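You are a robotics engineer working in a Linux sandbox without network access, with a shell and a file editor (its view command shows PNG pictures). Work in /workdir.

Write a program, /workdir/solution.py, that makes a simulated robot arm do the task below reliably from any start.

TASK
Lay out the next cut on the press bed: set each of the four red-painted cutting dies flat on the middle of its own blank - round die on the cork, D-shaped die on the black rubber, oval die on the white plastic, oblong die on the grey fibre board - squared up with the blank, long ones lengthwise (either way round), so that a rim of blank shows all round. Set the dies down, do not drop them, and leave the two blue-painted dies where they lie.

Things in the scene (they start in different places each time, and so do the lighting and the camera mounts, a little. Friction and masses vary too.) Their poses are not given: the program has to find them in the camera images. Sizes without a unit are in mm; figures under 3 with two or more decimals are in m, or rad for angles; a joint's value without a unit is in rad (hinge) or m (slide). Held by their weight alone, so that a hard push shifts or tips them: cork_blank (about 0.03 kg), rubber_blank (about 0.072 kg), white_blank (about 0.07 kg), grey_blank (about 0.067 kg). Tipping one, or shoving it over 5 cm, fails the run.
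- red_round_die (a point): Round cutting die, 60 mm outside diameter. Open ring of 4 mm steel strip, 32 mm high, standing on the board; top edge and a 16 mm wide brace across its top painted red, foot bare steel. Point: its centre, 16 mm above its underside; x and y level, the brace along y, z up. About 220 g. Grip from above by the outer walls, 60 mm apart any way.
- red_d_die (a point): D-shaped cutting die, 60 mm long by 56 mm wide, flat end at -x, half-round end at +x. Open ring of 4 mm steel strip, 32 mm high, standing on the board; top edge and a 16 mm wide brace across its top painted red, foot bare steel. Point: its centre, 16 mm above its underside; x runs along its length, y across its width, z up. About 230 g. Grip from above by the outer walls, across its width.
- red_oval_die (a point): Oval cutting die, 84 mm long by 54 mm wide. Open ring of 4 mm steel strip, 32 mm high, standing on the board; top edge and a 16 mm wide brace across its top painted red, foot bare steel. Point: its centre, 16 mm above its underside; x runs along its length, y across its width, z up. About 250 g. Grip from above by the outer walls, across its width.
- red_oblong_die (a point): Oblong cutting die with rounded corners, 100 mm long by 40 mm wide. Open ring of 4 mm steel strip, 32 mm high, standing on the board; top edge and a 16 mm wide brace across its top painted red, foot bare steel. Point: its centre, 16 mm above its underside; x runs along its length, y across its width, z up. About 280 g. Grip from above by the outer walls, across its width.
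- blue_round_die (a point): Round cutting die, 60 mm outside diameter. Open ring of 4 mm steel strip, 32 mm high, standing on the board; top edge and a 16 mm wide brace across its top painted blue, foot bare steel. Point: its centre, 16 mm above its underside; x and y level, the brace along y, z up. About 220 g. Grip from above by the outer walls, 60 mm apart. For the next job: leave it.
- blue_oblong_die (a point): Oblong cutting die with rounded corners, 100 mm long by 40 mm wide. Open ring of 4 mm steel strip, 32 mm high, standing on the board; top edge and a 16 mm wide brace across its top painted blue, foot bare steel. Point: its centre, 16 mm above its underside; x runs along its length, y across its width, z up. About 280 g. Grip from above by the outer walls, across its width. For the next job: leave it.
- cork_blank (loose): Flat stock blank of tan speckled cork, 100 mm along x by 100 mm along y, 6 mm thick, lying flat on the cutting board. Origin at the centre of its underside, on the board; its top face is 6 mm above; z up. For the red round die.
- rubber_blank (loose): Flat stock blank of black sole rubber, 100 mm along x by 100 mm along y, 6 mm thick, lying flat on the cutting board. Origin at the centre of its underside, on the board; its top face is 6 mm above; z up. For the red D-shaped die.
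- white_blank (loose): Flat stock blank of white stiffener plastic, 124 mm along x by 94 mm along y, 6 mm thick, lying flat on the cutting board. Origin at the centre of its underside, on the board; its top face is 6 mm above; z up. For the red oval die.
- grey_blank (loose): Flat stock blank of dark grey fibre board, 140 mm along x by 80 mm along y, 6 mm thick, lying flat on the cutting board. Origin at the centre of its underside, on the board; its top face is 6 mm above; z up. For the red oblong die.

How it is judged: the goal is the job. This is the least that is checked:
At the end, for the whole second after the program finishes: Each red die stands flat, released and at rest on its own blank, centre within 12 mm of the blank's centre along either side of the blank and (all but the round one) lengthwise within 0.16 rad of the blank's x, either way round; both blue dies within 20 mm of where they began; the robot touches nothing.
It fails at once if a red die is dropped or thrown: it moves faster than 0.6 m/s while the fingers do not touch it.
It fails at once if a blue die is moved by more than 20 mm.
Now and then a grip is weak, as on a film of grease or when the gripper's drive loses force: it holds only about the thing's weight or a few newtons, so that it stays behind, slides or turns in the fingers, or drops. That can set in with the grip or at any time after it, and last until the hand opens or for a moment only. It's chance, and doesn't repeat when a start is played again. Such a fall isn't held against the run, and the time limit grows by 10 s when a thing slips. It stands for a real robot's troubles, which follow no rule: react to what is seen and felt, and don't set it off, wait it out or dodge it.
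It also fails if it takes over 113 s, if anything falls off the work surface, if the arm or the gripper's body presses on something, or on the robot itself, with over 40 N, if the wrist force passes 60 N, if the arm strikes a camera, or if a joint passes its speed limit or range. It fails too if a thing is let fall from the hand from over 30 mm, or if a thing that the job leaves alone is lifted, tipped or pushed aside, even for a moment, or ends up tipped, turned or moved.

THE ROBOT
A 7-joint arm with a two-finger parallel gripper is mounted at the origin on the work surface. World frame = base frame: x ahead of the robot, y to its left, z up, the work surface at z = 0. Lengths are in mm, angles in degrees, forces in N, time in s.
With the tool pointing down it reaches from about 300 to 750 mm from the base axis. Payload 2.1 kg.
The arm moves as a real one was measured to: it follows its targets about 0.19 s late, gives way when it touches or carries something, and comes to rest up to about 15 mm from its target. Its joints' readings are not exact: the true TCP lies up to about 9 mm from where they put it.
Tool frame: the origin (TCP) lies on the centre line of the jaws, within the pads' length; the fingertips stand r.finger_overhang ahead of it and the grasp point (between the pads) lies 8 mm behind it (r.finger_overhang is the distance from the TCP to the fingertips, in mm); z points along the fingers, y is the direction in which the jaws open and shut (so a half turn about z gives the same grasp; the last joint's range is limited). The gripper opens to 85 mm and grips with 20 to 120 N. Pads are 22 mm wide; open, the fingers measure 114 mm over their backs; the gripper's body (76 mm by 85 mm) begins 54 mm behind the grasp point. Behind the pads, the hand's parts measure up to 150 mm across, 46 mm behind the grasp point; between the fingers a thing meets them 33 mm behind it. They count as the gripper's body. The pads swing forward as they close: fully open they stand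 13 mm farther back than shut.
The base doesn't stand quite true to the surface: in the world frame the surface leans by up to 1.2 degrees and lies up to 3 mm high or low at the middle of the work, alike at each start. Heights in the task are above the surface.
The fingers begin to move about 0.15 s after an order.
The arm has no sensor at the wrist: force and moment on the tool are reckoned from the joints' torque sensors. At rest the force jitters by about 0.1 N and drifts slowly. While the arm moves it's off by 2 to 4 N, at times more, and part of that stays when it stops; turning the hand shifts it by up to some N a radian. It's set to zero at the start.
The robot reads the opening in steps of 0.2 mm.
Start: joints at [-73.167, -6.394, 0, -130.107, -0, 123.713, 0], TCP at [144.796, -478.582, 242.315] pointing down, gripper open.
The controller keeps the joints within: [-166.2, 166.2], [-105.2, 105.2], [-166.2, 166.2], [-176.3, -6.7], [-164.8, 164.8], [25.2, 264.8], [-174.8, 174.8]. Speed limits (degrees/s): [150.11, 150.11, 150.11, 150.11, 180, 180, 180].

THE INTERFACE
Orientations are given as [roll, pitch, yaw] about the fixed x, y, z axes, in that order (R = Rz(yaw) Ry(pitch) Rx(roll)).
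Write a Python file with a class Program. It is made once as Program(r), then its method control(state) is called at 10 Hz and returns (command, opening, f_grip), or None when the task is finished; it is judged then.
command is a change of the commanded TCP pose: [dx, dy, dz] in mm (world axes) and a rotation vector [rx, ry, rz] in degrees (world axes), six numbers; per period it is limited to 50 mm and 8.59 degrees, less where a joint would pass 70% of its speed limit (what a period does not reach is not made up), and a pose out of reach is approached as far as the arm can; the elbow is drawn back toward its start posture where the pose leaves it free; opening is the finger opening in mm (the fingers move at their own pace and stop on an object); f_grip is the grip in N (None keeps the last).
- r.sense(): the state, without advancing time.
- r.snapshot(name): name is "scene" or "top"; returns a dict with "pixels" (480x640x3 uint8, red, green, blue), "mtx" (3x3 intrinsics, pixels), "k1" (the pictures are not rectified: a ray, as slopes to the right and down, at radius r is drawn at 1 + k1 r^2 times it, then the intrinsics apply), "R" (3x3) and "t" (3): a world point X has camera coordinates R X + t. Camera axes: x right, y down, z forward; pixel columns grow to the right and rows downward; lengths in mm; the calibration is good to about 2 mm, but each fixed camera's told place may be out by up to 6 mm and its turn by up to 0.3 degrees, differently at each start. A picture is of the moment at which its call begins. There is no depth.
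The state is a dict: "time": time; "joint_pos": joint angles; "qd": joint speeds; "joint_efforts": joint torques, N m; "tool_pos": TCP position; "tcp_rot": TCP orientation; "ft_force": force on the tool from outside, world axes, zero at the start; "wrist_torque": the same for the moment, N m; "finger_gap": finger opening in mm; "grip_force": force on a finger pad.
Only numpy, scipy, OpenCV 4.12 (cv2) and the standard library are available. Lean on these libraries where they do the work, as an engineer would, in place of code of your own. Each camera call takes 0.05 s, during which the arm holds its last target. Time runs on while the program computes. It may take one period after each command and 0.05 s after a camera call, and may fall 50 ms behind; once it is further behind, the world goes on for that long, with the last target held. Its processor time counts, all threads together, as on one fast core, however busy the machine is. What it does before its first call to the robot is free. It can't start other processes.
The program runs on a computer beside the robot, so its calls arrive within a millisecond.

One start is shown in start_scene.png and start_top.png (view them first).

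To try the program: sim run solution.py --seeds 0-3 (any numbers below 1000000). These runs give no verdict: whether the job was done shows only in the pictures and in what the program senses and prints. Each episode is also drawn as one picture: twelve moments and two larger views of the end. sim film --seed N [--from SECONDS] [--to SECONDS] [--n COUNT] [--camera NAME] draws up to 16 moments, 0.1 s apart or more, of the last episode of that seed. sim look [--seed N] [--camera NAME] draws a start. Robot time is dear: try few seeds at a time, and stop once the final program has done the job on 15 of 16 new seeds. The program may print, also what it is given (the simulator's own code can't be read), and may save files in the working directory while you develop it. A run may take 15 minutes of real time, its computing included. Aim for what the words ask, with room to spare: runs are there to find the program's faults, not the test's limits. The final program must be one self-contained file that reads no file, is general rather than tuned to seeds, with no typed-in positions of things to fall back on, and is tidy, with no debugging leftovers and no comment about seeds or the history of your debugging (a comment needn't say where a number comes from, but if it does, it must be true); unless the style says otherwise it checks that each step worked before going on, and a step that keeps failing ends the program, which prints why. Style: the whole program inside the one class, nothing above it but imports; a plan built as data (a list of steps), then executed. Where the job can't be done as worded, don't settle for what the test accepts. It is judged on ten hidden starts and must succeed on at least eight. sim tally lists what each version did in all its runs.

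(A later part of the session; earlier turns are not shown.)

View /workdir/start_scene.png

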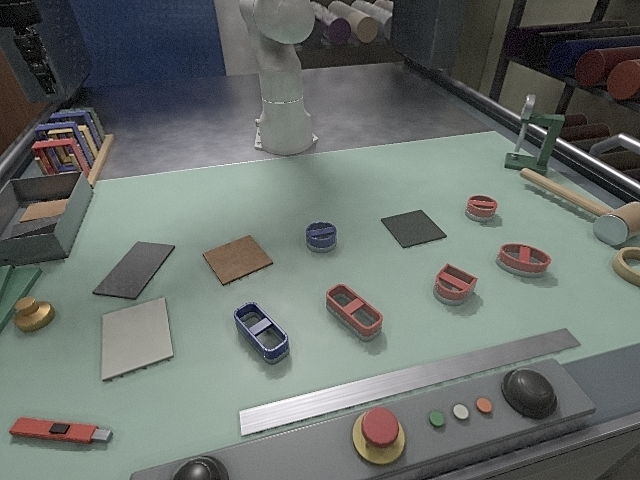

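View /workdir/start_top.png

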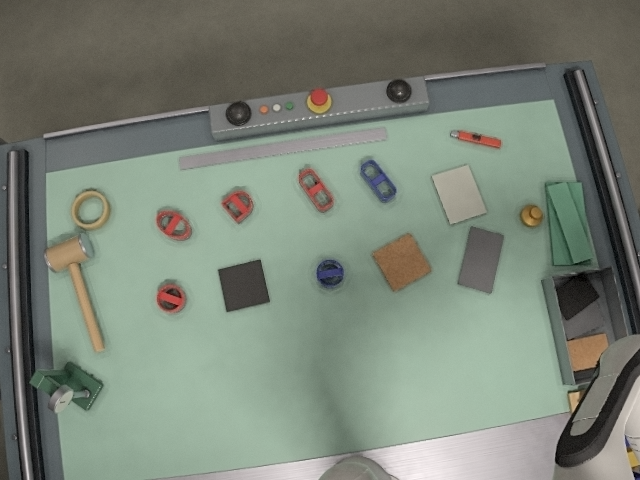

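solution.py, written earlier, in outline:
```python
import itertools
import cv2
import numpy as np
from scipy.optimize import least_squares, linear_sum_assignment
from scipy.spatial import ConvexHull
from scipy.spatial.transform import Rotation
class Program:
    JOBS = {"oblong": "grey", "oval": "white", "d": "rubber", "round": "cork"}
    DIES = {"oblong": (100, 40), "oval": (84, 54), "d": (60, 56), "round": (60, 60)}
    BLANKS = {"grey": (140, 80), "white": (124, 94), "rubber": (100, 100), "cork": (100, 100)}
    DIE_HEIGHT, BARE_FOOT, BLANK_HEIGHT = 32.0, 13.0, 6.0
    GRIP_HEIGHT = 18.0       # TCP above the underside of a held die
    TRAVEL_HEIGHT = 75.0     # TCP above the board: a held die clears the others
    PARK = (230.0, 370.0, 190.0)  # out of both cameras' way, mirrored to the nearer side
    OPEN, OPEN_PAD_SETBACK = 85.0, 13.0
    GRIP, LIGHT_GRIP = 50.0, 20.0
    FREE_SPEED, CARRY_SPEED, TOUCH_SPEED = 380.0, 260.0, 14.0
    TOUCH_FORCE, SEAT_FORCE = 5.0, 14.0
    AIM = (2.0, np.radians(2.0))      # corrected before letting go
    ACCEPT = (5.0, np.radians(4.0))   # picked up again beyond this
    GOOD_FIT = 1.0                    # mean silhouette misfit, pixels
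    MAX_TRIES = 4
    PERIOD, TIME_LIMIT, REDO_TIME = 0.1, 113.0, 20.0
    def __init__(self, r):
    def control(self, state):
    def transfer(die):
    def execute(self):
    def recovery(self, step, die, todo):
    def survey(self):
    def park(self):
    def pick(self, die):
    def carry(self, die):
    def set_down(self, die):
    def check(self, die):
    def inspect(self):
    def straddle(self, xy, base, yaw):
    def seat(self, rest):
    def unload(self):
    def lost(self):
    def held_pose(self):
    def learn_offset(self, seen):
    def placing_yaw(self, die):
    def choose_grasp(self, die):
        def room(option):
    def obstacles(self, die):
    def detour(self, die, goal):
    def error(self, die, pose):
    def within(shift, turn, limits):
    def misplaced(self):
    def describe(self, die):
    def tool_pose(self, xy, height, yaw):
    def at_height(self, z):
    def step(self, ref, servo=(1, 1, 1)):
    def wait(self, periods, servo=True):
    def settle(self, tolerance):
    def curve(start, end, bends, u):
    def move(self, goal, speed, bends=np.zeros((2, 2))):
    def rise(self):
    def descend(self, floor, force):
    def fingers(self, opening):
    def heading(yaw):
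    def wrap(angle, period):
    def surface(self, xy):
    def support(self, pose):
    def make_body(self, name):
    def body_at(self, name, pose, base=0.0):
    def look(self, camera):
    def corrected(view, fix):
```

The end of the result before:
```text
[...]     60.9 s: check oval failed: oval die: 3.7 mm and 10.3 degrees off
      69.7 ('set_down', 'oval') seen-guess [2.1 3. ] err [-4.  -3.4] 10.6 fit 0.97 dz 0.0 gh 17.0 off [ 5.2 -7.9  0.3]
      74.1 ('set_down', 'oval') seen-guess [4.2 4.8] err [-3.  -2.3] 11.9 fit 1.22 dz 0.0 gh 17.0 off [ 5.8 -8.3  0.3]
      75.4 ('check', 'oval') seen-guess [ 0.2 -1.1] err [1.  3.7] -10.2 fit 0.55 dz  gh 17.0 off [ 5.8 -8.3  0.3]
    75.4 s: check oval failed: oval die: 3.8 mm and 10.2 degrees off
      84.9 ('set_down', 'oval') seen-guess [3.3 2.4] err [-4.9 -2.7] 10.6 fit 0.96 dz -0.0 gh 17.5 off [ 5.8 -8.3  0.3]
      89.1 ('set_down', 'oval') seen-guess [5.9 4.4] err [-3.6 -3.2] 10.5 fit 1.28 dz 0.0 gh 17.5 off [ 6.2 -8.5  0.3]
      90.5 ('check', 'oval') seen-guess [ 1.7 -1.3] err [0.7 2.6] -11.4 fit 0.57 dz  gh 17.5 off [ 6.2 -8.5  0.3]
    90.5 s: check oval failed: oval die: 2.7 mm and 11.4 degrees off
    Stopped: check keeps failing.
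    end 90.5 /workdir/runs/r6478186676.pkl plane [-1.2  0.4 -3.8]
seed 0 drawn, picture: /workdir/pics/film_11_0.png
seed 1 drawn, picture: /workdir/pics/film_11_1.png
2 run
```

```bash
cd /workdir; cat > dev/tr.py <<'E'
import sys,pickle,cv2,numpy as np
sys.path.insert(0,'/workdir')
from solution import Program
class R:
    finger_overhang=11.
    def sense(s): return dict(tool_pos=np.zeros(3),tcp_rot=np.zeros(3),time=0)
    def snapshot(s,n): return s.v
def load(f):
    d=pickle.load(open(f,'rb')); p=Program(R()); p.plane=d['plane']; return d,p
def pix(v,X): return cv2.projectPoints(X,cv2.Rodrigues(v['R'])[0],v['t'],v['mtx'],np.array([v['k1'],0,0,0]))[0][:,0]
if __name__=='__main__':
    T=[]
    for f in sys.argv[1:]:
        d,p=load(f)
        for i,name,p0,base,reach,q,m in d['tr']:
            t,cur,c,v=d['pics'][i]
            if cur[0] not in('set_down','check'): continue
            P=pix(v,p.body_at(name,q,base)); c0=(P.mean(0)-[40,45]).astype(int)
            im=cv2.resize(cv2.getRectSubPix(v['pixels'],(80,80),tuple(c0+39.5)),None,fx=4,fy=4,interpolation=cv2.INTER_CUBIC)
            cv2.polylines(im,[cv2.convexHull(((P-c0+.5)*4).astype('i4'))],True,(255,255,0),1)
            cv2.putText(im,'%.1f %s %.2f'%(t,cur[0],m),(3,15),0,.5,(0,255,255),1);T.append(im)
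    T=T[:30]
    while len(T)%6:T.append(T[0]*0)
    cv2.imwrite('dev/z.png',np.vstack([np.hstack(T[i:i+6]) for i in range(0,len(T),6)])[...,::-1])
E
cat > dev/lg.py <<'E'
import sys,pickle,numpy as np
np.set_printoptions(precision=1,suppress=True,linewidth=200)
d=pickle.load(open(sys.argv[1],'rb'))
for cur,st,ref,o in d['log']:
    if float(sys.argv[2])<=st['time']<=float(sys.argv[3]): print('%.1f'%st['time'],cur and cur[0],st['tool_pos'],st['tool_pos']-ref[:3],'%.1f'%(st['tcp_rot'][2]-np.degrees(ref[3])),'F',st['ft_force'],'g %.1f %.1f'%(st['finger_gap'],st['grip_force']))
E
python3 dev/tr.py runs/r6461729617.pkl runs/r6478186676.pkl; python3 dev/lg.py runs/r6478186676.pkl 2 19;  python3 dev/lg.py runs/r6461729617.pkl 45 49
```

View /workdir/dev/z.png

View /workdir/pics/film_11_0.png

```text
2.1 pick [ 442.1 -374.3  139.2] [-52.2  -3.6  18.5] -10.0 F [ 1.2  2.8 -0.3] g 85.1 0.0
2.2 pick [ 465.7 -367.1  131.2] [-52.8  -3.8  18.7] -10.0 F [ 1.   3.5 -0.7] g 85.1 0.0
2.3 pick [ 489.7 -360.1  123.1] [-52.9  -4.2  18.9] -10.0 F [0.6 3.5 0.6] g 85.1 0.0
2.4 pick [ 514.2 -353.2  114.8] [-52.5  -4.7  18.9] -10.0 F [0.8 4.8 0.5] g 85.1 0.0
2.5 pick [ 539.2 -346.5  106.3] [-49.3  -4.7  18. ] -9.5 F [ 0.8  4.6 -0.2] g 85.1 0.0
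2.6 pick [ 563.1 -339.5   97.7] [-42.2  -2.9  15.1] -8.3 F [ 0.6  5.2 -0.1] g 85.1 0.0
2.7 pick [ 584.1 -332.7   89.5] [-33.3   0.2  11.1] -6.7 F [ 1.4  4.9 -0.3] g 85.1 0.0
2.8 pick [ 601.4 -326.9   82.5] [-23.2   3.7   6.6] -5.0 F [0.3 5.  0.2] g 85.1 0.0
2.9 pick [ 614.2 -322.9   77.3] [-12.8   7.    2.2] -3.2 F [1.2 5.3 0.2] g 85.1 0.0
3.0 pick [ 622.  -321.9   74. ] [-5.   8.   1.3] -1.8 F [0.5 5.3 0.4] g 85.1 0.0
3.1 pick [ 625.5 -323.8   72. ] [-1.5  6.1  6.6] -1.1 F [0.3 5.6 1.1] g 85.1 0.0
3.2 pick [ 626.8 -326.9   69.5] [-0.2  3.  14.8] -0.6 F [1.  5.3 1.2] g 85.1 0.0
3.3 pick [ 626.8 -329.3   64.1] [-0.2  0.6 16.6] -0.3 F [1.  5.1 1.1] g 85.1 0.0
3.4 pick [ 625.6 -330.4   55.7] [-1.4 -0.5 10.6] -0.0 F [0.8 5.5 0.7] g 85.1 0.0
3.5 pick [ 624.5 -330.9   47.7] [-2.5 -1.   2.7] 0.2 F [1.5 5.6 0.8] g 85.1 0.0
3.6 pick [ 624.3 -331.4   42.8] [-2.7 -1.5 -2.3] 0.3 F [1.9 6.  0. ] g 85.1 0.0
3.7 pick [ 624.8 -331.6   40.9] [-2.2 -1.7 -4.2] 0.4 F [ 1.   5.3 -0.5] g 85.1 0.0
3.8 pick [ 625.7 -331.4   41.2] [-1.3 -1.5 -3.9] 0.4 F [ 0.7  6.1 -1.3] g 85.1 0.0
3.9 pick [ 626.9 -331.1   41.9] [-0.1 -1.2 -3.1] 0.3 F [ 0.2  5.9 -0.6] g 85.1 0.0
4.0 pick [ 628.  -330.8   42.5] [ 1.  -0.9 -2.6] 0.2 F [0.1 5.4 0. ] g 85.1 0.0
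4.1 pick [ 629.  -330.7   42.7] [ 2.  -0.8 -2.4] 0.1 F [-0.1  6.1 -0.8] g 85.1 0.0
4.2 pick [ 630.  -331.    42.8] [ 3.  -1.  -2.3] 0.0 F [ 0.2  5.6 -0.5] g 85.1 0.0
4.3 pick [ 630.8 -331.4   42.8] [ 3.8 -1.4 -2.3] -0.0 F [ 0.1  5.3 -0.4] g 85.1 0.0
4.4 pick [ 631.4 -331.8   42.9] [ 4.4 -1.8 -2.2] -0.1 F [-0.7  5.7 -0.8] g 85.1 0.0
4.5 pick [ 631.8 -332.    42.8] [ 4.8 -2.1 -2.3] -0.1 F [-0.8  5.  -1. ] g 85.1 0.0
4.6 pick [ 632.  -332.2   43. ] [ 5.  -2.2 -2.1] -0.1 F [-0.2  5.2 -1. ] g 85.1 0.0
4.7 pick [ 631.6 -332.    43.5] [ 4.6 -2.1 -0.2] -0.0 F [-0.4  5.1 -0.6] g 85.1 0.0
4.8 pick [ 630.8 -331.5   43.7] [ 3.8 -1.6  1.4] -0.0 F [0.2 5.5 0.1] g 85.1 0.0
4.9 pick [ 629.5 -330.9   43.1] [ 2.5 -1.   2.2] 0.0 F [1.1 4.7 0.9] g 85.1 0.0
5.0 pick [ 628.1 -330.2   41.8] [ 1.1 -0.3  2.3] 0.0 F [1.1 4.2 0.3] g 85.1 0.0
5.1 pick [ 626.9 -329.7   40.2] [-0.1  0.2  2.1] 0.0 F [0.9 4.6 0.5] g 85.1 0.0
5.2 pick [ 626.  -329.4   38.7] [-1.   0.5  2. ] 0.0 F [1.1 5.4 1.4] g 85.1 0.0
5.3 pick [ 625.3 -329.2   37.5] [-1.7  0.7  2.2] 0.0 F [1.5 5.8 1.1] g 85.1 0.0
5.4 pick [ 624.8 -329.2   36.7] [-2.2  0.7  2.8] 0.0 F [1.1 5.6 1.3] g 85.1 0.0
5.5 pick [ 624.6 -329.2   36.2] [-2.4  0.8  3.7] -0.0 F [0.9 5.1 1.4] g 85.1 0.0
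5.6 pick [ 624.5 -329.1   35.8] [-2.5  0.8  4.7] -0.0 F [1.  5.1 1.5] g 85.1 0.0
5.7 pick [ 624.4 -329.    35.5] [-2.6  0.9  5.8] -0.0 F [0.6 5.3 1.4] g 85.1 0.0
5.8 pick [ 624.4 -329.    35.3] [-2.6  1.   7. ] -0.0 F [0.5 4.9 1.6] g 85.1 0.0
5.9 pick [ 624.4 -328.9   35.1] [-2.6  1.1  8.2] -0.0 F [0.4 4.7 1.4] g 85.1 0.0
6.0 pick [ 624.4 -328.8   34.9] [-2.6  1.1  9.4] -0.0 F [-0.1  4.9  1.5] g 85.1 0.0
6.1 pick [ 624.4 -328.7   34.2] [-2.6  1.2 10.1] -0.0 F [0.6 4.9 1.7] g 85.1 0.0
6.2 pick [ 624.4 -328.6   33. ] [-2.6  1.3 10.3] -0.0 F [-0.1  4.9  1. ] g 85.1 0.0
6.3 pick [ 624.3 -328.5   31.4] [-2.7  1.4 10.1] -0.0 F [-0.4  5.2  0.5] g 85.1 0.0
6.4 pick [ 624.1 -328.4   29.7] [-2.9  1.5  9.8] -0.0 F [-0.6  5.   0.3] g 85.1 0.0
6.5 pick [ 624.  -328.4   28. ] [-3.   1.5  9.5] -0.0 F [0.8 5.1 0.2] g 85.1 0.0
6.6 pick [ 623.9 -328.4   26.5] [-3.1  1.6  9.4] -0.0 F [1.3 5.7 0.3] g 85.1 0.0
6.7 pick [ 624.1 -328.5   25.2] [-2.9  1.4  9.5] -0.0 F [1.1 5.6 1. ] g 85.1 0.0
6.8 pick [ 624.7 -328.8   24. ] [-2.3  1.1  9.7] -0.0 F [0.9 5.3 1. ] g 85.1 0.0
6.9 pick [ 625.5 -329.2   22.8] [-1.5  0.8  9.9] -0.0 F [1.1 5.8 0.7] g 85.1 0.0
7.0 pick [ 626.2 -329.5   21.4] [-0.8  0.4  9.9] -0.0 F [1.7 5.8 1. ] g 85.1 0.0
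7.1 pick [ 626.9 -329.9   19.9] [-0.1  0.1  9.8] -0.0 F [1.2 4.6 0.5] g 85.1 0.0
7.2 pick [ 627.4 -330.1   18.4] [ 0.4 -0.2  9.7] -0.0 F [0.4 4.8 0.5] g 85.1 0.0
7.3 pick [ 627.7 -330.2   16.9] [ 0.7 -0.3  9.6] -0.0 F [0.5 4.6 0.7] g 85.1 0.0
7.4 pick [ 627.8 -330.3   15.5] [ 0.8 -0.3  9.6] 0.0 F [0.5 4.3 1.4] g 85.1 0.0
7.5 pick [ 627.8 -330.2   14. ] [ 0.8 -0.3  9.5] 0.0 F [-0.3  4.7  0.6] g 85.1 0.0
7.6 pick [ 627.7 -330.2   12.7] [ 0.7 -0.3  9.6] 0.0 F [-0.1  5.   1.3] g 85.1 0.0
7.7 pick [ 627.6 -330.1   11.3] [ 0.6 -0.2  9.6] 0.0 F [1.  4.8 0.9] g 85.1 0.0
7.8 pick [ 627.5 -330.1   10. ] [ 0.5 -0.2  9.7] 0.0 F [1.4 5.  1.6] g 85.1 0.0
7.9 pick [ 627.3 -330.1    8.6] [ 0.3 -0.1  9.7] 0.0 F [1.4 4.8 1. ] g 85.1 0.0
8.0 pick [ 627.2 -330.     7.2] [ 0.2 -0.1  9.7] 0.0 F [1.8 4.2 1.4] g 85.1 0.0
8.1 pick [ 627.1 -330.     5.8] [ 0.1 -0.   9.7] 0.0 F [1.2 5.1 1.6] g 85.1 0.0
8.2 pick [ 627.  -329.9    4.4] [-0.   0.   9.7] 0.0 F [1.7 5.  1.8] g 85.1 0.0
8.3 pick [ 626.8 -329.8    3. ] [-0.2  0.1  9.7] 0.0 F [0.5 4.9 1.2] g 85.1 0.0
8.4 pick [ 626.7 -329.8    1.6] [-0.3  0.2  9.7] -0.0 F [0.6 4.4 1.5] g 85.1 0.0
8.5 pick [ 626.6 -329.7    0.3] [-0.4  0.2  9.8] -0.0 F [0.4 5.  1.1] g 85.1 0.0
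8.6 pick [ 626.6 -329.7   -1.1] [-0.4  0.2  9.8] -0.0 F [0.4 4.7 0.8] g 85.1 0.0
8.7 pick [ 626.9 -329.9   -1.4] [-0.1  0.1 10.9] -0.0 F [-0.4  5.1  2.2] g 85.1 0.5
8.8 pick [ 626.9 -329.9   -1.5] [-0.1  0.  12.2] -0.0 F [-1.3  6.1  3.5] g 85.1 1.4
8.9 pick [ 626.9 -329.9   -1.5] [-0.1  0.1 13.6] -0.0 F [-1.4  6.   4.3] g 85.1 1.6
9.0 pick [ 626.9 -329.9   -1.6] [-0.1  0.1 14.9] -0.0 F [-1.6  6.1  4.8] g 85.1 2.0
9.1 pick [ 626.9 -329.9   -1.6] [-0.1  0.1 16.3] -0.0 F [-1.8  6.2  5.6] g 85.1 2.4
9.2 pick [ 626.9 -329.9   -1.7] [-0.1  0.1 17.6] -0.1 F [-2.   6.2  6.4] g 85.1 2.8
9.3 pick [ 626.9 -329.9   -1.7] [-0.1  0.1 14.8] -0.1 F [-2.4  6.6  6.8] g 85.1 2.9
9.4 pick [ 627.  -329.9   -1.6] [-0.   0.  14.9] -0.1 F [-2.6  6.5  6.5] g 85.1 2.7
9.5 pick [ 627.  -329.9   -1.6] [-0.   0.  -2.5] -0.1 F [-2.5  6.6  6.2] g 85.1 2.7
9.6 pick [ 627.1 -329.9   -1.5] [ 0.1  0.  -9.9] -0.1 F [-2.7  6.8  5.5] g 85.1 2.3
9.7 pick [ 627.4 -330.1   -1.2] [  0.4  -0.2 -17.1] -0.1 F [0.6 5.3 0.6] g 85.1 0.0
9.8 pick [ 628.9 -330.8    0.3] [  1.9  -0.9 -18.1] 0.0 F [-1.2  5.1  0.6] g 85.1 0.0
9.9 pick [ 631.1 -332.     2.5] [  4.1  -2.1 -15.9] 0.1 F [-0.7  5.  -0.7] g 85.1 0.0
10.0 pick [ 632.7 -332.8    4. ] [  5.7  -2.9 -14.4] 0.1 F [-0.4  4.6 -1.1] g 85.1 0.0
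10.1 pick [ 633.2 -333.1    4.6] [  6.2  -3.1 -13.8] 0.1 F [ 0.3  4.7 -0.6] g 85.1 0.0
10.2 pick [ 633.3 -333.1    4.7] [  6.3  -3.2 -13.6] 0.1 F [ 0.5  4.7 -0.4] g 79.5 0.0
10.3 pick [ 633.3 -333.1    4.7] [  6.3  -3.2 -13.6] 0.1 F [ 0.4  4.6 -0.6] g 65.8 0.0
10.4 pick [ 634.2 -336.5    7.5] [  7.2  -6.6 -10.9] 0.1 F [1.9 1.8 3.7] g 51.1 2.4
10.5 pick [ 635.1 -338.     9.9] [ 8.1 -8.1 -8.5] 0.1 F [ 1.3  5.1 -1.4] g 39.3 51.7
10.6 pick [ 635.  -337.2    9.5] [ 8.  -7.3 -8.9] 0.1 F [0.2 4.2 1.3] g 39.3 52.5
10.7 pick [ 635.  -337.3    9.5] [  8.   -7.3 -11.2] 0.1 F [ 0.7  4.6 -0.7] g 39.3 52.5
10.8 pick [ 635.  -337.2    9.5] [  8.   -7.3 -18.3] 0.1 F [1.  4.2 0. ] g 39.3 52.6
10.9 pick [ 634.8 -336.9    9.7] [  7.8  -7.  -29.9] 0.1 F [ 2.3  4.7 -2.8] g 39.3 51.7
11.0 pick [ 633.1 -334.8   11.2] [  6.1  -4.8 -43. ] 0.1 F [ 1.1  5.2 -4.2] g 39.3 51.7
11.1 pick [ 632.5 -332.8   17.9] [  5.5  -2.9 -48.1] 0.1 F [ 1.   5.4 -4.6] g 39.3 51.6
11.2 pick [ 632.8 -331.9   30.1] [  5.8  -2.  -42.9] 0.2 F [ 0.9  5.1 -2.9] g 39.3 51.6
11.3 pick [ 633.5 -331.8   44.2] [  6.5  -1.9 -31.2] 0.2 F [ 0.7  4.4 -3.2] g 39.3 51.6
11.4 pick [ 633.6 -331.8   55.1] [  6.6  -1.8 -20.3] 0.1 F [ 1.9  5.2 -2.7] g 39.3 51.6
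11.5 carry [ 632.5 -331.1   60.4] [  6.3  -3.6 -15. ] 0.2 F [ 1.8  3.9 -2.7] g 39.3 51.6
11.6 carry [ 630.2 -329.6   60.8] [  6.1  -9.4 -14.5] 0.5 F [ 1.8  4.2 -3.4] g 39.3 51.6
11.7 carry [ 626.7 -325.8   58.7] [  6.1 -17.7 -16.6] 1.1 F [ 1.1  3.3 -3.9] g 39.3 51.6
11.8 carry [ 622.4 -318.1   56.4] [  7.  -26.9 -18.8] 1.9 F [ 0.2  3.2 -4.2] g 39.3 51.6
11.9 carry [ 619.  -306.1   55.2] [ 10.3 -36.6 -20. ] 2.5 F [ 1.4  3.  -3.9] g 39.3 51.6
12.0 carry [ 615.9 -289.1   54.8] [ 14.9 -43.5 -20.4] 2.9 F [ 1.1  3.  -2.8] g 39.3 51.7
12.1 carry [ 611.8 -267.1   54.7] [ 18.6 -45.4 -20.4] 3.2 F [ 1.9  3.9 -3.3] g 39.3 51.7
12.2 carry [ 606.  -242.1   55. ] [ 20.9 -44.2 -20. ] 3.5 F [ 1.4  4.5 -3.8] g 39.3 51.7
12.3 carry [ 598.7 -216.4   55.4] [ 21.7 -42.1 -19.6] 3.7 F [ 1.1  4.6 -2.8] g 39.3 51.7
12.4 carry [ 590.2 -191.3   55.8] [ 21.5 -40.5 -19.1] 3.8 F [ 0.6  4.5 -3.5] g 39.3 51.7
12.5 carry [ 581.  -166.9   56.1] [ 20.7 -39.7 -18.7] 3.9 F [ 1.7  4.7 -3.2] g 39.3 51.7
12.6 carry [ 571.6 -143.2   56.3] [ 19.6 -39.3 -18.4] 4.0 F [ 0.7  5.1 -2.9] g 39.3 51.7
12.7 carry [ 562.2 -119.7   56.5] [ 18.5 -39.  -18.2] 4.1 F [ 1.5  4.5 -2.5] g 39.3 51.7
12.8 carry [553.  -96.1  56.6] [ 17.4 -38.6 -18. ] 4.2 F [ 1.4  3.8 -3.7] g 39.3 51.7
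12.9 carry [544.  -72.4  56.7] [ 16.2 -38.2 -17.8] 4.3 F [ 1.1  3.5 -3.3] g 39.3 51.7
13.0 carry [535.2 -48.8  56.9] [ 14.8 -37.7 -17.5] 4.4 F [ 2.   3.4 -2.6] g 39.3 51.8
13.1 carry [526.6 -25.2  57.1] [ 13.  -37.3 -17.2] 4.5 F [ 1.1  3.9 -3.8] g 39.3 51.8
13.2 carry [518.6  -1.8  57.3] [ 10.8 -37.2 -16.9] 4.7 F [ 0.9  3.9 -3.1] g 39.3 51.8
13.3 carry [511.1  21.6  57.7] [  8.  -37.1 -16.4] 4.8 F [ 2.1  4.1 -3.2] g 39.3 51.8
13.4 carry [504.5  45.   58. ] [  4.5 -37.2 -16. ] 4.9 F [ 1.7  3.2 -3.2] g 39.3 51.8
13.5 carry [499.1  68.4  58.4] [  0.3 -37.3 -15.5] 5.0 F [ 1.6  3.8 -3.3] g 39.3 51.8
13.6 carry [495.1  91.8  58.9] [ -4.7 -37.4 -14.9] 5.0 F [ 0.9  2.6 -3.7] g 39.3 51.8
13.7 carry [491.3 114.7  59.3] [-11.9 -37.7 -14.3] 5.0 F [ 1.6  3.3 -3.5] g 39.3 51.8
13.8 carry [489.  137.2  61.4] [-19.9 -38.1 -12.2] 4.8 F [ 1.9  2.7 -4.2] g 39.3 51.8
13.9 carry [490.8 159.6  64.6] [-26.2 -37.9  -8.8] 4.7 F [ 1.1  3.5 -3.6] g 39.3 51.7
14.0 carry [496.6 182.1  67.2] [-30.4 -37.3  -6.1] 4.5 F [ 1.1  3.1 -2.3] g 39.3 51.7
14.1 carry [504.1 204.   68.3] [-34.7 -36.4  -4.9] 4.3 F [ 0.7  3.3 -3. ] g 39.3 51.7
14.2 carry [513.2 225.6  68.4] [-38.7 -35.4  -4.7] 4.1 F [ 1.5  2.8 -3.2] g 39.3 51.7
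14.3 carry [524.1 246.8  68.2] [-42.  -34.1  -4.8] 4.0 F [-0.5  2.8 -2.8] g 39.3 51.8
14.4 carry [536.6 267.1  68. ] [-43.1 -31.4  -5. ] 3.6 F [ 0.7  2.5 -4. ] g 39.3 51.8
14.5 carry [550.2 285.9  67.6] [-40.6 -26.1  -5.3] 3.1 F [ 1.1  2.8 -2.9] g 39.3 51.8
14.6 carry [563.3 302.3  66.9] [-35.5 -19.1  -6. ] 2.6 F [ 1.9  3.2 -3.1] g 39.3 51.8
14.7 carry [574.7 315.3  65.5] [-29.  -11.8  -7.3] 2.0 F [ 2.1  3.4 -2.9] g 39.3 51.8
14.8 carry [583.6 324.4  63.8] [-21.7  -4.5  -9.1] 1.5 F [ 1.4  3.1 -3.5] g 39.3 51.8
14.9 carry [589.8 329.8  62. ] [-15.5   0.8 -10.8] 1.1 F [ 1.4  3.7 -3.5] g 39.3 51.8
15.0 carry [593.6 332.2  61. ] [-11.7   3.2 -11.9] 0.7 F [ 1.5  2.5 -3.3] g 39.3 51.8
15.1 set_down [596.1 332.7  61.3] [-9.2  3.7 -9.4] 0.4 F [ 1.5  2.  -3.5] g 39.3 51.8
15.2 set_down [598.1 332.4  62.1] [-7.2  3.4 -2.3] 0.1 F [ 1.1  2.  -2.9] g 39.3 51.8
15.3 set_down [599.6 331.7  61.1] [-5.7  2.7  7.2] -0.1 F [ 1.   3.1 -3.4] g 39.3 51.8
15.4 set_down [599.9 330.3  56.2] [-5.4  1.3 12.8] -0.2 F [ 2.   2.5 -1.8] g 39.3 51.8
15.5 set_down [598.9 328.3  47.3] [-6.4 -0.7 10.2] -0.3 F [ 1.7  2.4 -2. ] g 39.3 51.8
15.6 set_down [597.8 326.6  37.2] [-7.5 -2.4  2.2] -0.3 F [ 1.   2.3 -3.7] g 39.3 51.8
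15.7 set_down [598.  325.8  29.2] [-7.3 -3.2 -4.3] -0.3 F [ 1.5  3.  -3.1] g 39.3 51.7
15.8 set_down [599.6 326.2  24.9] [-5.7 -2.8 -7.2] -0.2 F [ 0.9  3.2 -4. ] g 39.3 51.7
15.9 set_down [601.5 327.3  23.5] [-3.8 -1.7 -7.2] -0.2 F [ 0.1  2.5 -3.3] g 39.3 51.7
16.0 set_down [603.4 328.5  23.4] [-1.9 -0.5 -5.9] -0.2 F [ 0.   2.3 -3.1] g 39.3 51.7
16.1 set_down [605.  329.4  23.3] [-0.3  0.4 -4.7] -0.2 F [ 0.4  1.8 -2.4] g 39.3 51.7
16.2 set_down [606.2 329.9  22.5] [ 0.9  0.9 -4. ] -0.1 F [ 0.5  2.1 -2.6] g 39.3 51.7
16.3 set_down [607.  330.   21.2] [ 1.7  1.1 -3.9] -0.2 F [ 0.7  3.2 -2.6] g 39.3 51.7
16.4 set_down [607.5 330.   19.6] [ 2.2  1.  -4.2] -0.2 F [ 0.9  1.8 -2.6] g 39.3 51.7
16.5 set_down [607.6 329.8  18. ] [ 2.4  0.9 -4.4] -0.2 F [ 0.9  2.4 -2.8] g 39.3 51.7
16.6 set_down [607.6 329.7  16.4] [ 2.3  0.7 -4.5] -0.2 F [ 1.1  2.9 -2.4] g 39.3 51.7
16.7 set_down [607.4 329.5  15.1] [ 2.1  0.5 -4.5] -0.2 F [ 0.4  2.9 -1.9] g 39.3 51.7
16.8 set_down [607.2 329.4  13.8] [ 1.9  0.4 -4.4] -0.2 F [ 1.2  2.6 -2.4] g 39.3 51.7
16.9 set_down [606.9 329.3  12.5] [ 1.6  0.4 -4.3] -0.2 F [ 1.2  3.  -2.6] g 39.3 51.7
17.0 set_down [607.1 329.5  12.1] [ 1.8  0.5 -3.3] -0.2 F [ 0.7  2.6 -0.9] g 39.3 51.9
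17.1 set_down [607.2 329.6  12.1] [ 1.9  0.6 -1.9] -0.2 F [ 0.6  2.3 -0.3] g 39.3 51.9
17.2 set_down [607.2 329.6  12. ] [ 1.9  0.6 -0.6] -0.2 F [0.4 2.5 0.4] g 39.3 51.9
17.3 set_down [607.2 329.6  12. ] [1.9 0.6 0.8] -0.2 F [0.3 2.6 1.2] g 39.3 52.0
17.4 set_down [607.2 329.6  11.9] [2.  0.6 2.1] -0.2 F [0.4 2.5 1.6] g 39.3 52.1
17.5 set_down [607.3 329.6  11.9] [2.  0.6 3.5] -0.2 F [0.2 2.5 2.5] g 39.3 52.2
17.6 set_down [607.3 329.6  11.8] [2.  0.7 0.7] -0.2 F [-0.   2.4  2.9] g 39.3 52.2
17.7 set_down [607.3 329.6  11.8] [2.  0.7 0.7] -0.2 F [0.  2.5 2.8] g 39.3 52.3
17.8 set_down [607.3 329.6  11.8] [ 2.   0.7 -3. ] -0.1 F [0.2 2.7 2.8] g 39.3 52.3
17.9 set_down [607.3 329.7  11.8] [ 2.   0.7 -6. ] -0.1 F [0.2 2.7 2.8] g 39.3 52.3
18.0 set_down [607.3 329.7  11.8] [ 2.   0.7 -6. ] -0.1 F [0.1 2.7 2.7] g 39.3 52.3
18.1 set_down [607.3 329.6  11.9] [ 0.4  1.9 -5.8] -0.3 F [0.2 2.6 2.4] g 39.3 52.2
18.2 set_down [607.4 329.5  11.9] [-4.3  5.5 -5.5] -0.7 F [-0.1  2.6  2.5] g 39.3 52.2
18.3 set_down [608.  328.4  11.9] [-8.4  8.2 -5.1] -0.8 F [0.3 3.  1.1] g 39.3 52.1
18.4 set_down [609.7 325.3  11.9] [-8.3  6.4 -4.9] -0.4 F [ 0.3  3.9 -1.1] g 39.3 51.9
18.5 set_down [612.  321.1  11.9] [-6.   2.1 -4.9] -0.0 F [ 0.8  3.9 -1.5] g 39.3 51.9
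18.6 set_down [614.1 317.3  12. ] [-4.  -1.6 -4.8] 0.2 F [ 1.4  3.2 -2.9] g 39.3 51.8
18.7 set_down [615.7 314.6  12.1] [-2.3 -4.4 -4.7] 0.3 F [ 1.8  2.2 -3.7] g 39.3 51.8
18.8 set_down [617.4 313.4  12.6] [-0.7 -5.6 -4.2] 0.3 F [ 1.8  2.7 -3.5] g 39.3 51.8
18.9 set_down [619.  313.9  13.5] [ 1.  -5.  -3.3] 0.2 F [ 1.3  1.9 -2.8] g 39.3 51.8
45.0 pick [ 481.6 -160.5   36.8] [-0.5 -0.   0.1] 0.3 F [-5.8 -3.5 -0.9] g 85.1 0.0
45.1 pick [ 483.3 -161.2   37.6] [ 1.1 -0.7  2.2] 0.2 F [-6.  -4.6 -1.4] g 85.1 0.0
45.2 pick [ 484.3 -161.6   37.6] [ 2.1 -1.   3.6] 0.2 F [-5.8 -4.3 -0.9] g 85.1 0.0
45.3 pick [ 484.5 -161.6   36.6] [ 2.4 -1.1  4. ] 0.2 F [-6.1 -3.4 -0.7] g 85.1 0.0
45.4 pick [ 484.2 -161.5   35. ] [ 2.  -1.   3.8] 0.2 F [-6.2 -4.1 -0.5] g 85.1 0.0
45.5 pick [ 483.7 -161.3   33.2] [ 1.5 -0.8  3.4] 0.2 F [-5.5 -3.7 -0.4] g 85.1 0.0
45.6 pick [ 483.  -161.2   31.5] [ 0.9 -0.6  3.1] 0.2 F [-5.9 -4.  -0.4] g 85.1 0.0
45.7 pick [ 482.4 -161.1   30.1] [ 0.3 -0.6  3.1] 0.2 F [-5.8 -3.4  0.8] g 85.1 0.0
45.8 pick [ 481.8 -161.1   28.7] [-0.3 -0.5  3.1] 0.2 F [-6.  -3.1  0.5] g 85.1 0.0
45.9 pick [ 481.3 -161.    27.5] [-0.9 -0.5  3.3] 0.2 F [-5.5 -2.7  0.1] g 85.1 0.0
46.0 pick [ 480.8 -160.9   26.3] [-1.3 -0.4  3.5] 0.2 F [-5.9 -2.8 -0.1] g 85.1 0.0
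46.1 pick [ 480.4 -160.8   25.1] [-1.7 -0.3  3.7] 0.2 F [-5.7 -3.6  0.5] g 85.1 0.0
46.2 pick [ 480.1 -160.7   23.9] [-2.  -0.2  3.9] 0.2 F [-5.9 -3.8  0.5] g 85.1 0.0
46.3 pick [ 480.3 -160.8   22.8] [-1.9 -0.2  4.2] 0.2 F [-5.8 -3.5  0.4] g 85.1 0.0
46.4 pick [ 480.7 -160.9   21.5] [-1.5 -0.3  4.3] 0.2 F [-6.7 -3.6 -0.5] g 85.1 0.0
46.5 pick [ 481.2 -161.    20.1] [-0.9 -0.5  4.3] 0.2 F [-6.2 -3.8 -0.4] g 85.1 0.0
46.6 pick [ 481.7 -161.1   18.6] [-0.4 -0.6  4.2] 0.2 F [-5.5 -4.1  0.6] g 85.1 0.0
46.7 pick [ 482.1 -161.2   17.1] [-0.1 -0.6  4.1] 0.2 F [-6.  -3.8 -0.1] g 85.1 0.0
46.8 pick [ 482.2 -161.2   15.7] [ 0.1 -0.7  2.7] 0.2 F [-5.1 -3.5  0.4] g 85.1 0.0
46.9 pick [ 482.2 -161.1   14.5] [ 0.  -0.6  1.5] 0.2 F [-5.4 -3.4  0.6] g 85.1 0.0
47.0 pick [ 482.1 -161.2   14. ] [-0.  -0.6  1. ] 0.2 F [-5.4 -3.2  0.1] g 79.5 0.0
47.1 pick [ 482.2 -161.2   13.9] [ 0.  -0.7  0.9] 0.2 F [-5.6 -2.9  0.2] g 65.8 0.0
47.2 pick [ 483.2 -161.6   15. ] [ 1.1 -1.1  2. ] 0.1 F [-5.7 -3.4 -1.3] g 55.1 55.9
47.3 pick [ 483.3 -161.8   14.4] [ 1.2 -1.3  1.4] 0.1 F [-7.6 -2.2  7. ] g 55.1 57.6
47.4 pick [ 483.6 -162.    14.5] [ 1.5 -1.4 -0.9] 0.1 F [-6.  -3.6  0.1] g 55.3 41.8
47.5 pick [ 483.7 -162.    14.5] [ 1.5 -1.5 -8.3] 0.1 F [-5.9 -3.6 -0.6] g 55.7 12.7
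47.6 pick [ 483.9 -162.1   14.7] [  1.7  -1.5 -20.4] 0.1 F [-6.6 -3.4 -1.2] g 55.7 12.2
47.7 pick [ 485.4 -162.6   16.7] [  3.2  -2.1 -33.9] 0.1 F [-7.3 -3.2 -2.2] g 55.7 11.3
47.8 pick [ 487.3 -163.4   23.8] [  5.1  -2.9 -39.2] 0.1 F [-5.2 -2.7 -2.2] g 55.7 8.6
47.9 pick [ 488.8 -164.2   36.2] [  6.7  -3.7 -34.2] 0.1 F [-4.8 -3.  -3. ] g 55.3 10.1
48.0 pick [ 490.1 -165.    50.6] [  8.   -4.4 -22.2] 0.1 F [-5. -4. -0.] g 41.2 0.0
48.1 pick [ 490.8 -165.4   62.5] [  8.6  -4.9 -10.3] 0.1 F [-7.2 -4.  -0.2] g 25.5 0.0
48.2 carry [ 490.3 -165.2   69.2] [ 9.5 -6.7 -3.6] 0.3 F [-6.2 -4.  -0.1] g 9.3 0.0
48.3 carry [ 488.8 -164.    70.8] [ 7.9 -5.5 -2. ] 0.3 F [-5.8 -4.6 -0.1] g 0.0 0.0
48.4 carry [ 486.6 -162.    69.7] [ 5.8 -3.5 -3.1] 0.4 F [-4.8 -3.6 -0.7] g 0.0 0.0
48.5 park [ 484.7 -160.1   68.4] [ 6.   0.1 -5.3] 0.8 F [-5.4 -3.9 -0.1] g 0.0 0.0
48.6 park [ 482.9 -159.2   67.9] [10.5  6.4 -8.9] 1.8 F [-5.1 -3.6 -0.7] g 6.0 0.0
48.7 park [ 480.  -160.    68.4] [ 18.   14.3 -13.2] 3.2 F [-4.3 -2.2 -0.2] g 20.7 0.0
48.8 park [ 474.3 -164.6   70.6] [ 26.9  22.1 -17.8] 4.7 F [-5.5 -1.1 -0.1] g 35.8 0.0
48.9 park [ 464.7 -173.8   75. ] [ 36.1  28.8 -22.2] 6.3 F [-4.2 -1.8 -0.8] g 50.7 0.0
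```

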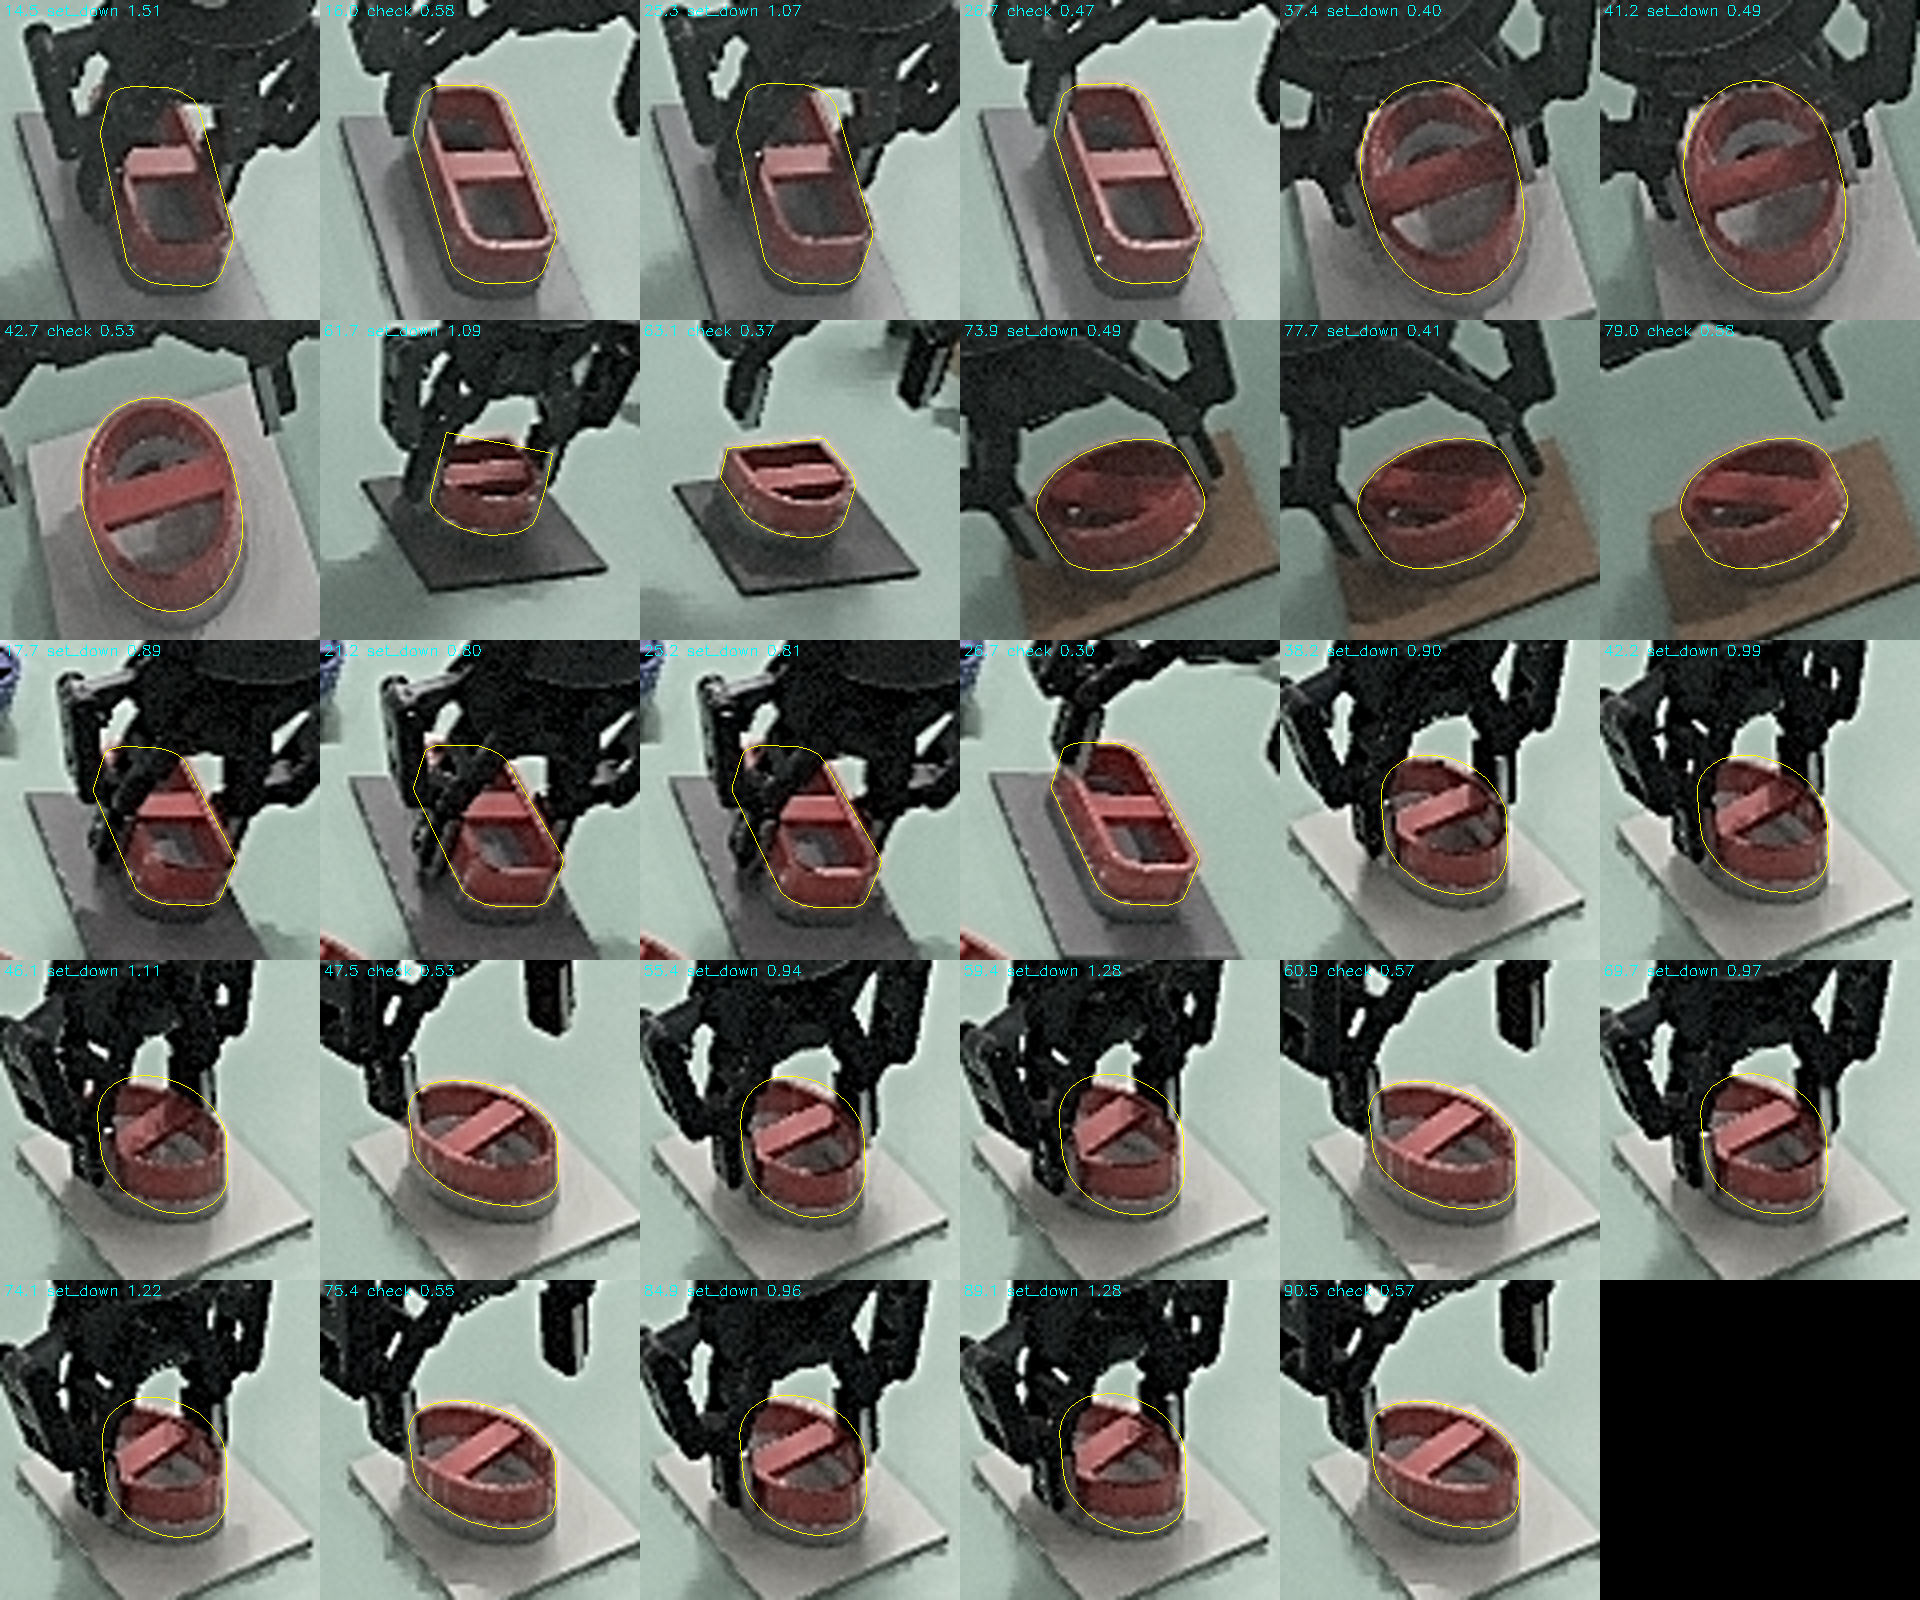

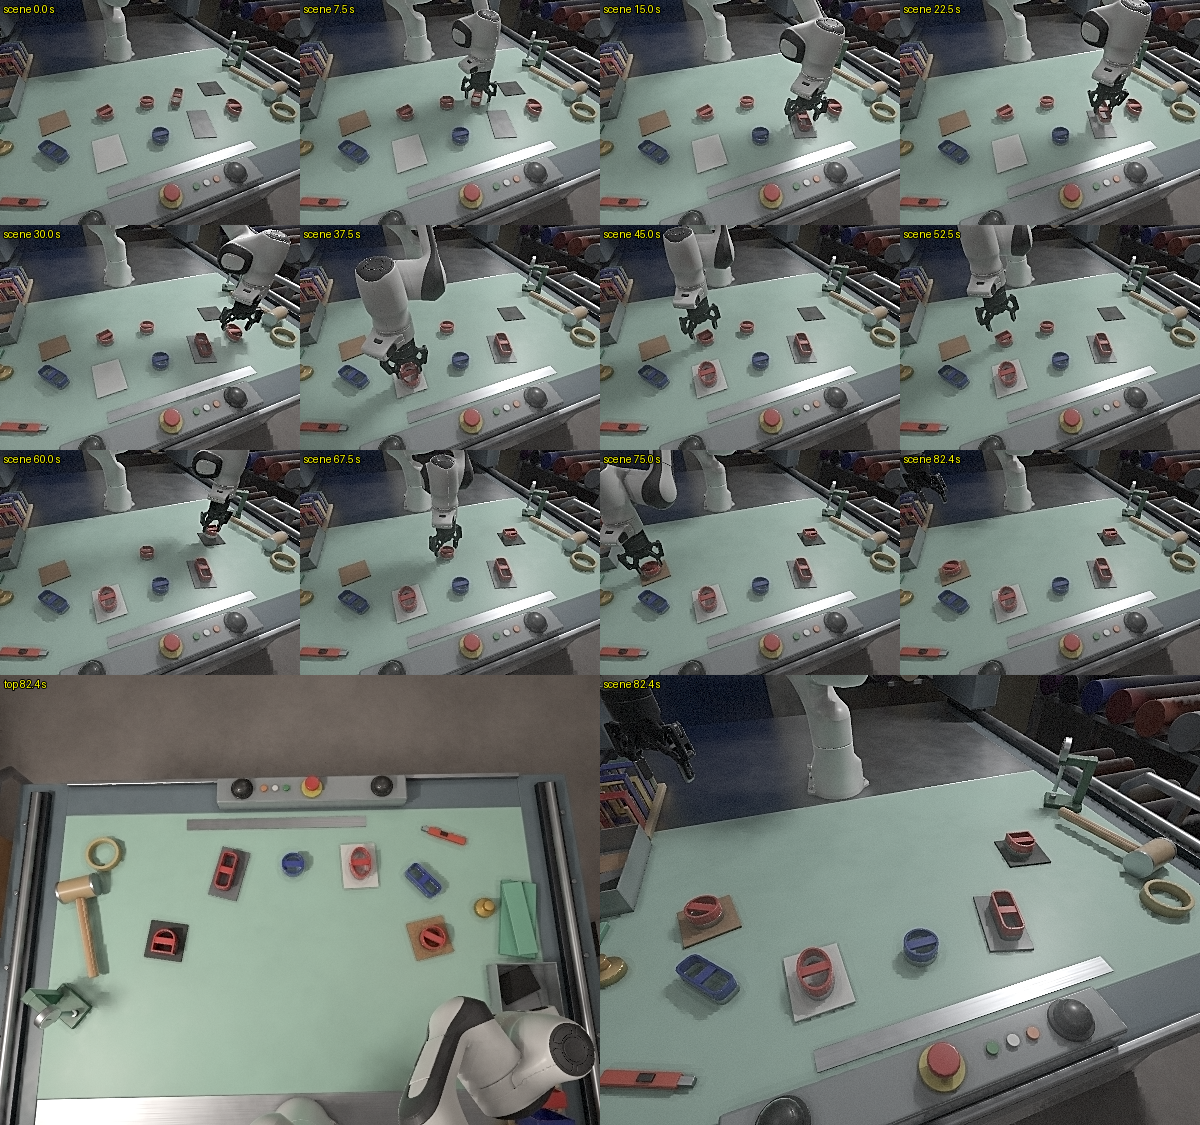

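```bash
cd /workdir; cat > dev/id.py <<'E'
import pickle,numpy as np
from scipy.optimize import nnls
log,P=pickle.load(open('dev/p2.pkl','rb'))
x=np.array([s['tool_pos'] for s,_ in log]);c=np.array([p for _,p in log]);t=np.array([s['time'] for s,_ in log])
v=np.diff(x,axis=0);u=np.diff(c,axis=0)
for n in(3,4,6):
    A=[];b=[]
    for k in range(n,len(v)):
        if t[k]<23 and t[k+1]-t[k+1-n]<n*.1+.01:
            for a in range(3):A.append(u[k-np.arange(n),a]);b.append(v[k,a])
    A=np.array(A);b=np.array(b);h=np.linalg.lstsq(A,b,rcond=None)[0];print(h.round(2),h.sum(),(h*(1+np.arange(n))).sum()-1,np.std(A@h-b), nnls(A,b)[0].round(2))
E
python3 dev/id.py
cat > dev/ih.py <<'E'
from tr import *
import glob
from scipy.optimize import least_squares
np.set_printoptions(precision=1,suppress=True)
def fit(s,view,name,rays,starts,base=0.):
    yaw=starts[0][2]
    def residuals(p):
        shape=s.rays_of_points(view['R'],view['t'],s.body_at(name,[*p[:2],yaw],base))
        d=s.beyond(rays,shape)*view['mtx'][0,0]-G
        return np.where(d>0,d,-W*np.sqrt(np.log1p((d/W)**2)))
    b=least_squares(residuals,starts[0][:2],loss='soft_l1',f_scale=1.,ftol=1e-3,max_nfev=30)
    d=s.beyond(rays,s.rays_of_points(view['R'],view['t'],s.body_at(name,[*b.x,yaw],base)))*view['mtx'][0,0]-G
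    return np.r_[b.x,yaw],np.median(np.abs(d))
for G,W in[(0,.5),(-.3,.5),(.3,.5),(0,.25)]:
  print(G,W)
  for f in sorted(glob.glob('runs/*.pkl')):
    d,p=load(f); p.fit=fit.__get__(p); T=d['tr']
    for a,b in zip(T,T[1:]):
        if d['pics'][a[0]][1][0]=='set_down' and d['pics'][b[0]][1][0]=='check':
            p.r.v=d['pics'][a[0]][3]; v=p.look('scene'); q,m=p.track(v,a[1],a[2],6,8)
            print('  ',a[1],'old',(a[5]-b[5])[:2],'new',(q-b[5])[:2],'yaw %.1f'%np.degrees(q[2]-b[5][2]),round(m,2))
E
python3 dev/ih.py
```

```text
[-0.01  0.1   0.92] 1.0061001237032963 1.94269680274709 0.8472492629901687 [0.   0.08 0.93]
[0.03 0.23 0.57 0.19] 1.0203340960700857 1.9570016152864858 0.7901646780793815 [0.03 0.23 0.57 0.19]
[ 0.05  0.19  0.46  0.34  0.13 -0.17] 1.0101591743093505 1.831535917398143 0.6830407277254178 [0.04 0.23 0.59 0.17 0.   0.  ]
0 0.5
   oblong old [4.2 0.8] new [ 0.8 -0.8] yaw 2.5 0.61
   oblong old [3.  0.7] new [ 0.3 -0.5] yaw 1.2 0.45
   oval old [-0.6 -0.3] new [-0.8 -0.3] yaw -2.7 0.52
   d old [2.5 1.7] new [-0.5  0.9] yaw 0.8 0.64
   round old [0.2 0.5] new [-0.3  0.7] yaw 7.4 0.3
   oblong old [-0.4  1.2] new [0.7 1.4] yaw 0.2 0.53
   oval old [2.6 4.6] new [-2.1 -1.3] yaw 3.1 0.52
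   oval old [4.6 6.1] new [-2.2 -1.2] yaw 3.0 0.62
   oval old [4.  5.9] new [-2.7 -0.3] yaw 0.3 0.48
   oval old [4.2 5.8] new [-2.6 -0.2] yaw -0.8 0.47
-0.3 0.5
   oblong old [4.2 0.8] new [ 1.5 -0.8] yaw 2.5 0.73
   oblong old [3.  0.7] new [ 0.9 -0.6] yaw 1.2 0.49
   oval old [-0.6 -0.3] new [-0.6 -0.2] yaw -2.7 0.58
   d old [2.5 1.7] new [0.4 1. ] yaw 0.8 0.43
   round old [0.2 0.5] new [0.  0.7] yaw 7.4 0.19
   oblong old [-0.4  1.2] new [1.2 1. ] yaw 0.2 0.65
   oval old [2.6 4.6] new [-1.1 -0.9] yaw 3.1 0.45
   oval old [4.6 6.1] new [-1.3 -0.8] yaw 3.0 0.58
   oval old [4.  5.9] new [-1.7  0. ] yaw 0.3 0.59
   oval old [4.2 5.8] new [-1.6  0.2] yaw -0.8 0.56
0.3 0.5
   oblong old [4.2 0.8] new [ 0.1 -0.7] yaw 2.5 0.42
   oblong old [3.  0.7] new [-0.4 -0.3] yaw 1.2 0.49
   oval old [-0.6 -0.3] new [-0.8 -0.3] yaw -2.7 0.4
   d old [2.5 1.7] new [-1.8  0.7] yaw 0.8 0.71
   round old [0.2 0.5] new [-1.1  1. ] yaw 7.4 0.54
   oblong old [-0.4  1.2] new [0.3 1.8] yaw 0.2 0.55
   oval old [2.6 4.6] new [-3.1 -1.7] yaw 3.1 0.48
   oval old [4.6 6.1] new [-3.2 -1.5] yaw 3.0 0.43
   oval old [4.  5.9] new [-3.7 -0.6] yaw 0.3 0.37
   oval old [4.2 5.8] new [-3.6 -0.5] yaw -0.8 0.37
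0 0.25
   oblong old [4.2 0.8] new [ 1.  -0.7] yaw 2.5 0.62
   oblong old [3.  0.7] new [ 0.4 -0.4] yaw 1.2 0.49
   oval old [-0.6 -0.3] new [-0.6 -0.4] yaw -2.7 0.51
   d old [2.5 1.7] new [1.7 2.1] yaw 0.8 0.71
   round old [0.2 0.5] new [-0.3  0.8] yaw 7.4 0.29
   oblong old [-0.4  1.2] new [0.9 1.5] yaw 0.2 0.55
   oval old [2.6 4.6] new [-2.  -0.9] yaw 3.1 0.63
   oval old [4.6 6.1] new [-2.1 -0.8] yaw 3.0 0.67
   oval old [4.  5.9] new [-2.6 -0. ] yaw 0.3 0.53
   oval old [4.2 5.8] new [-2.6  0. ] yaw -0.8 0.46
```

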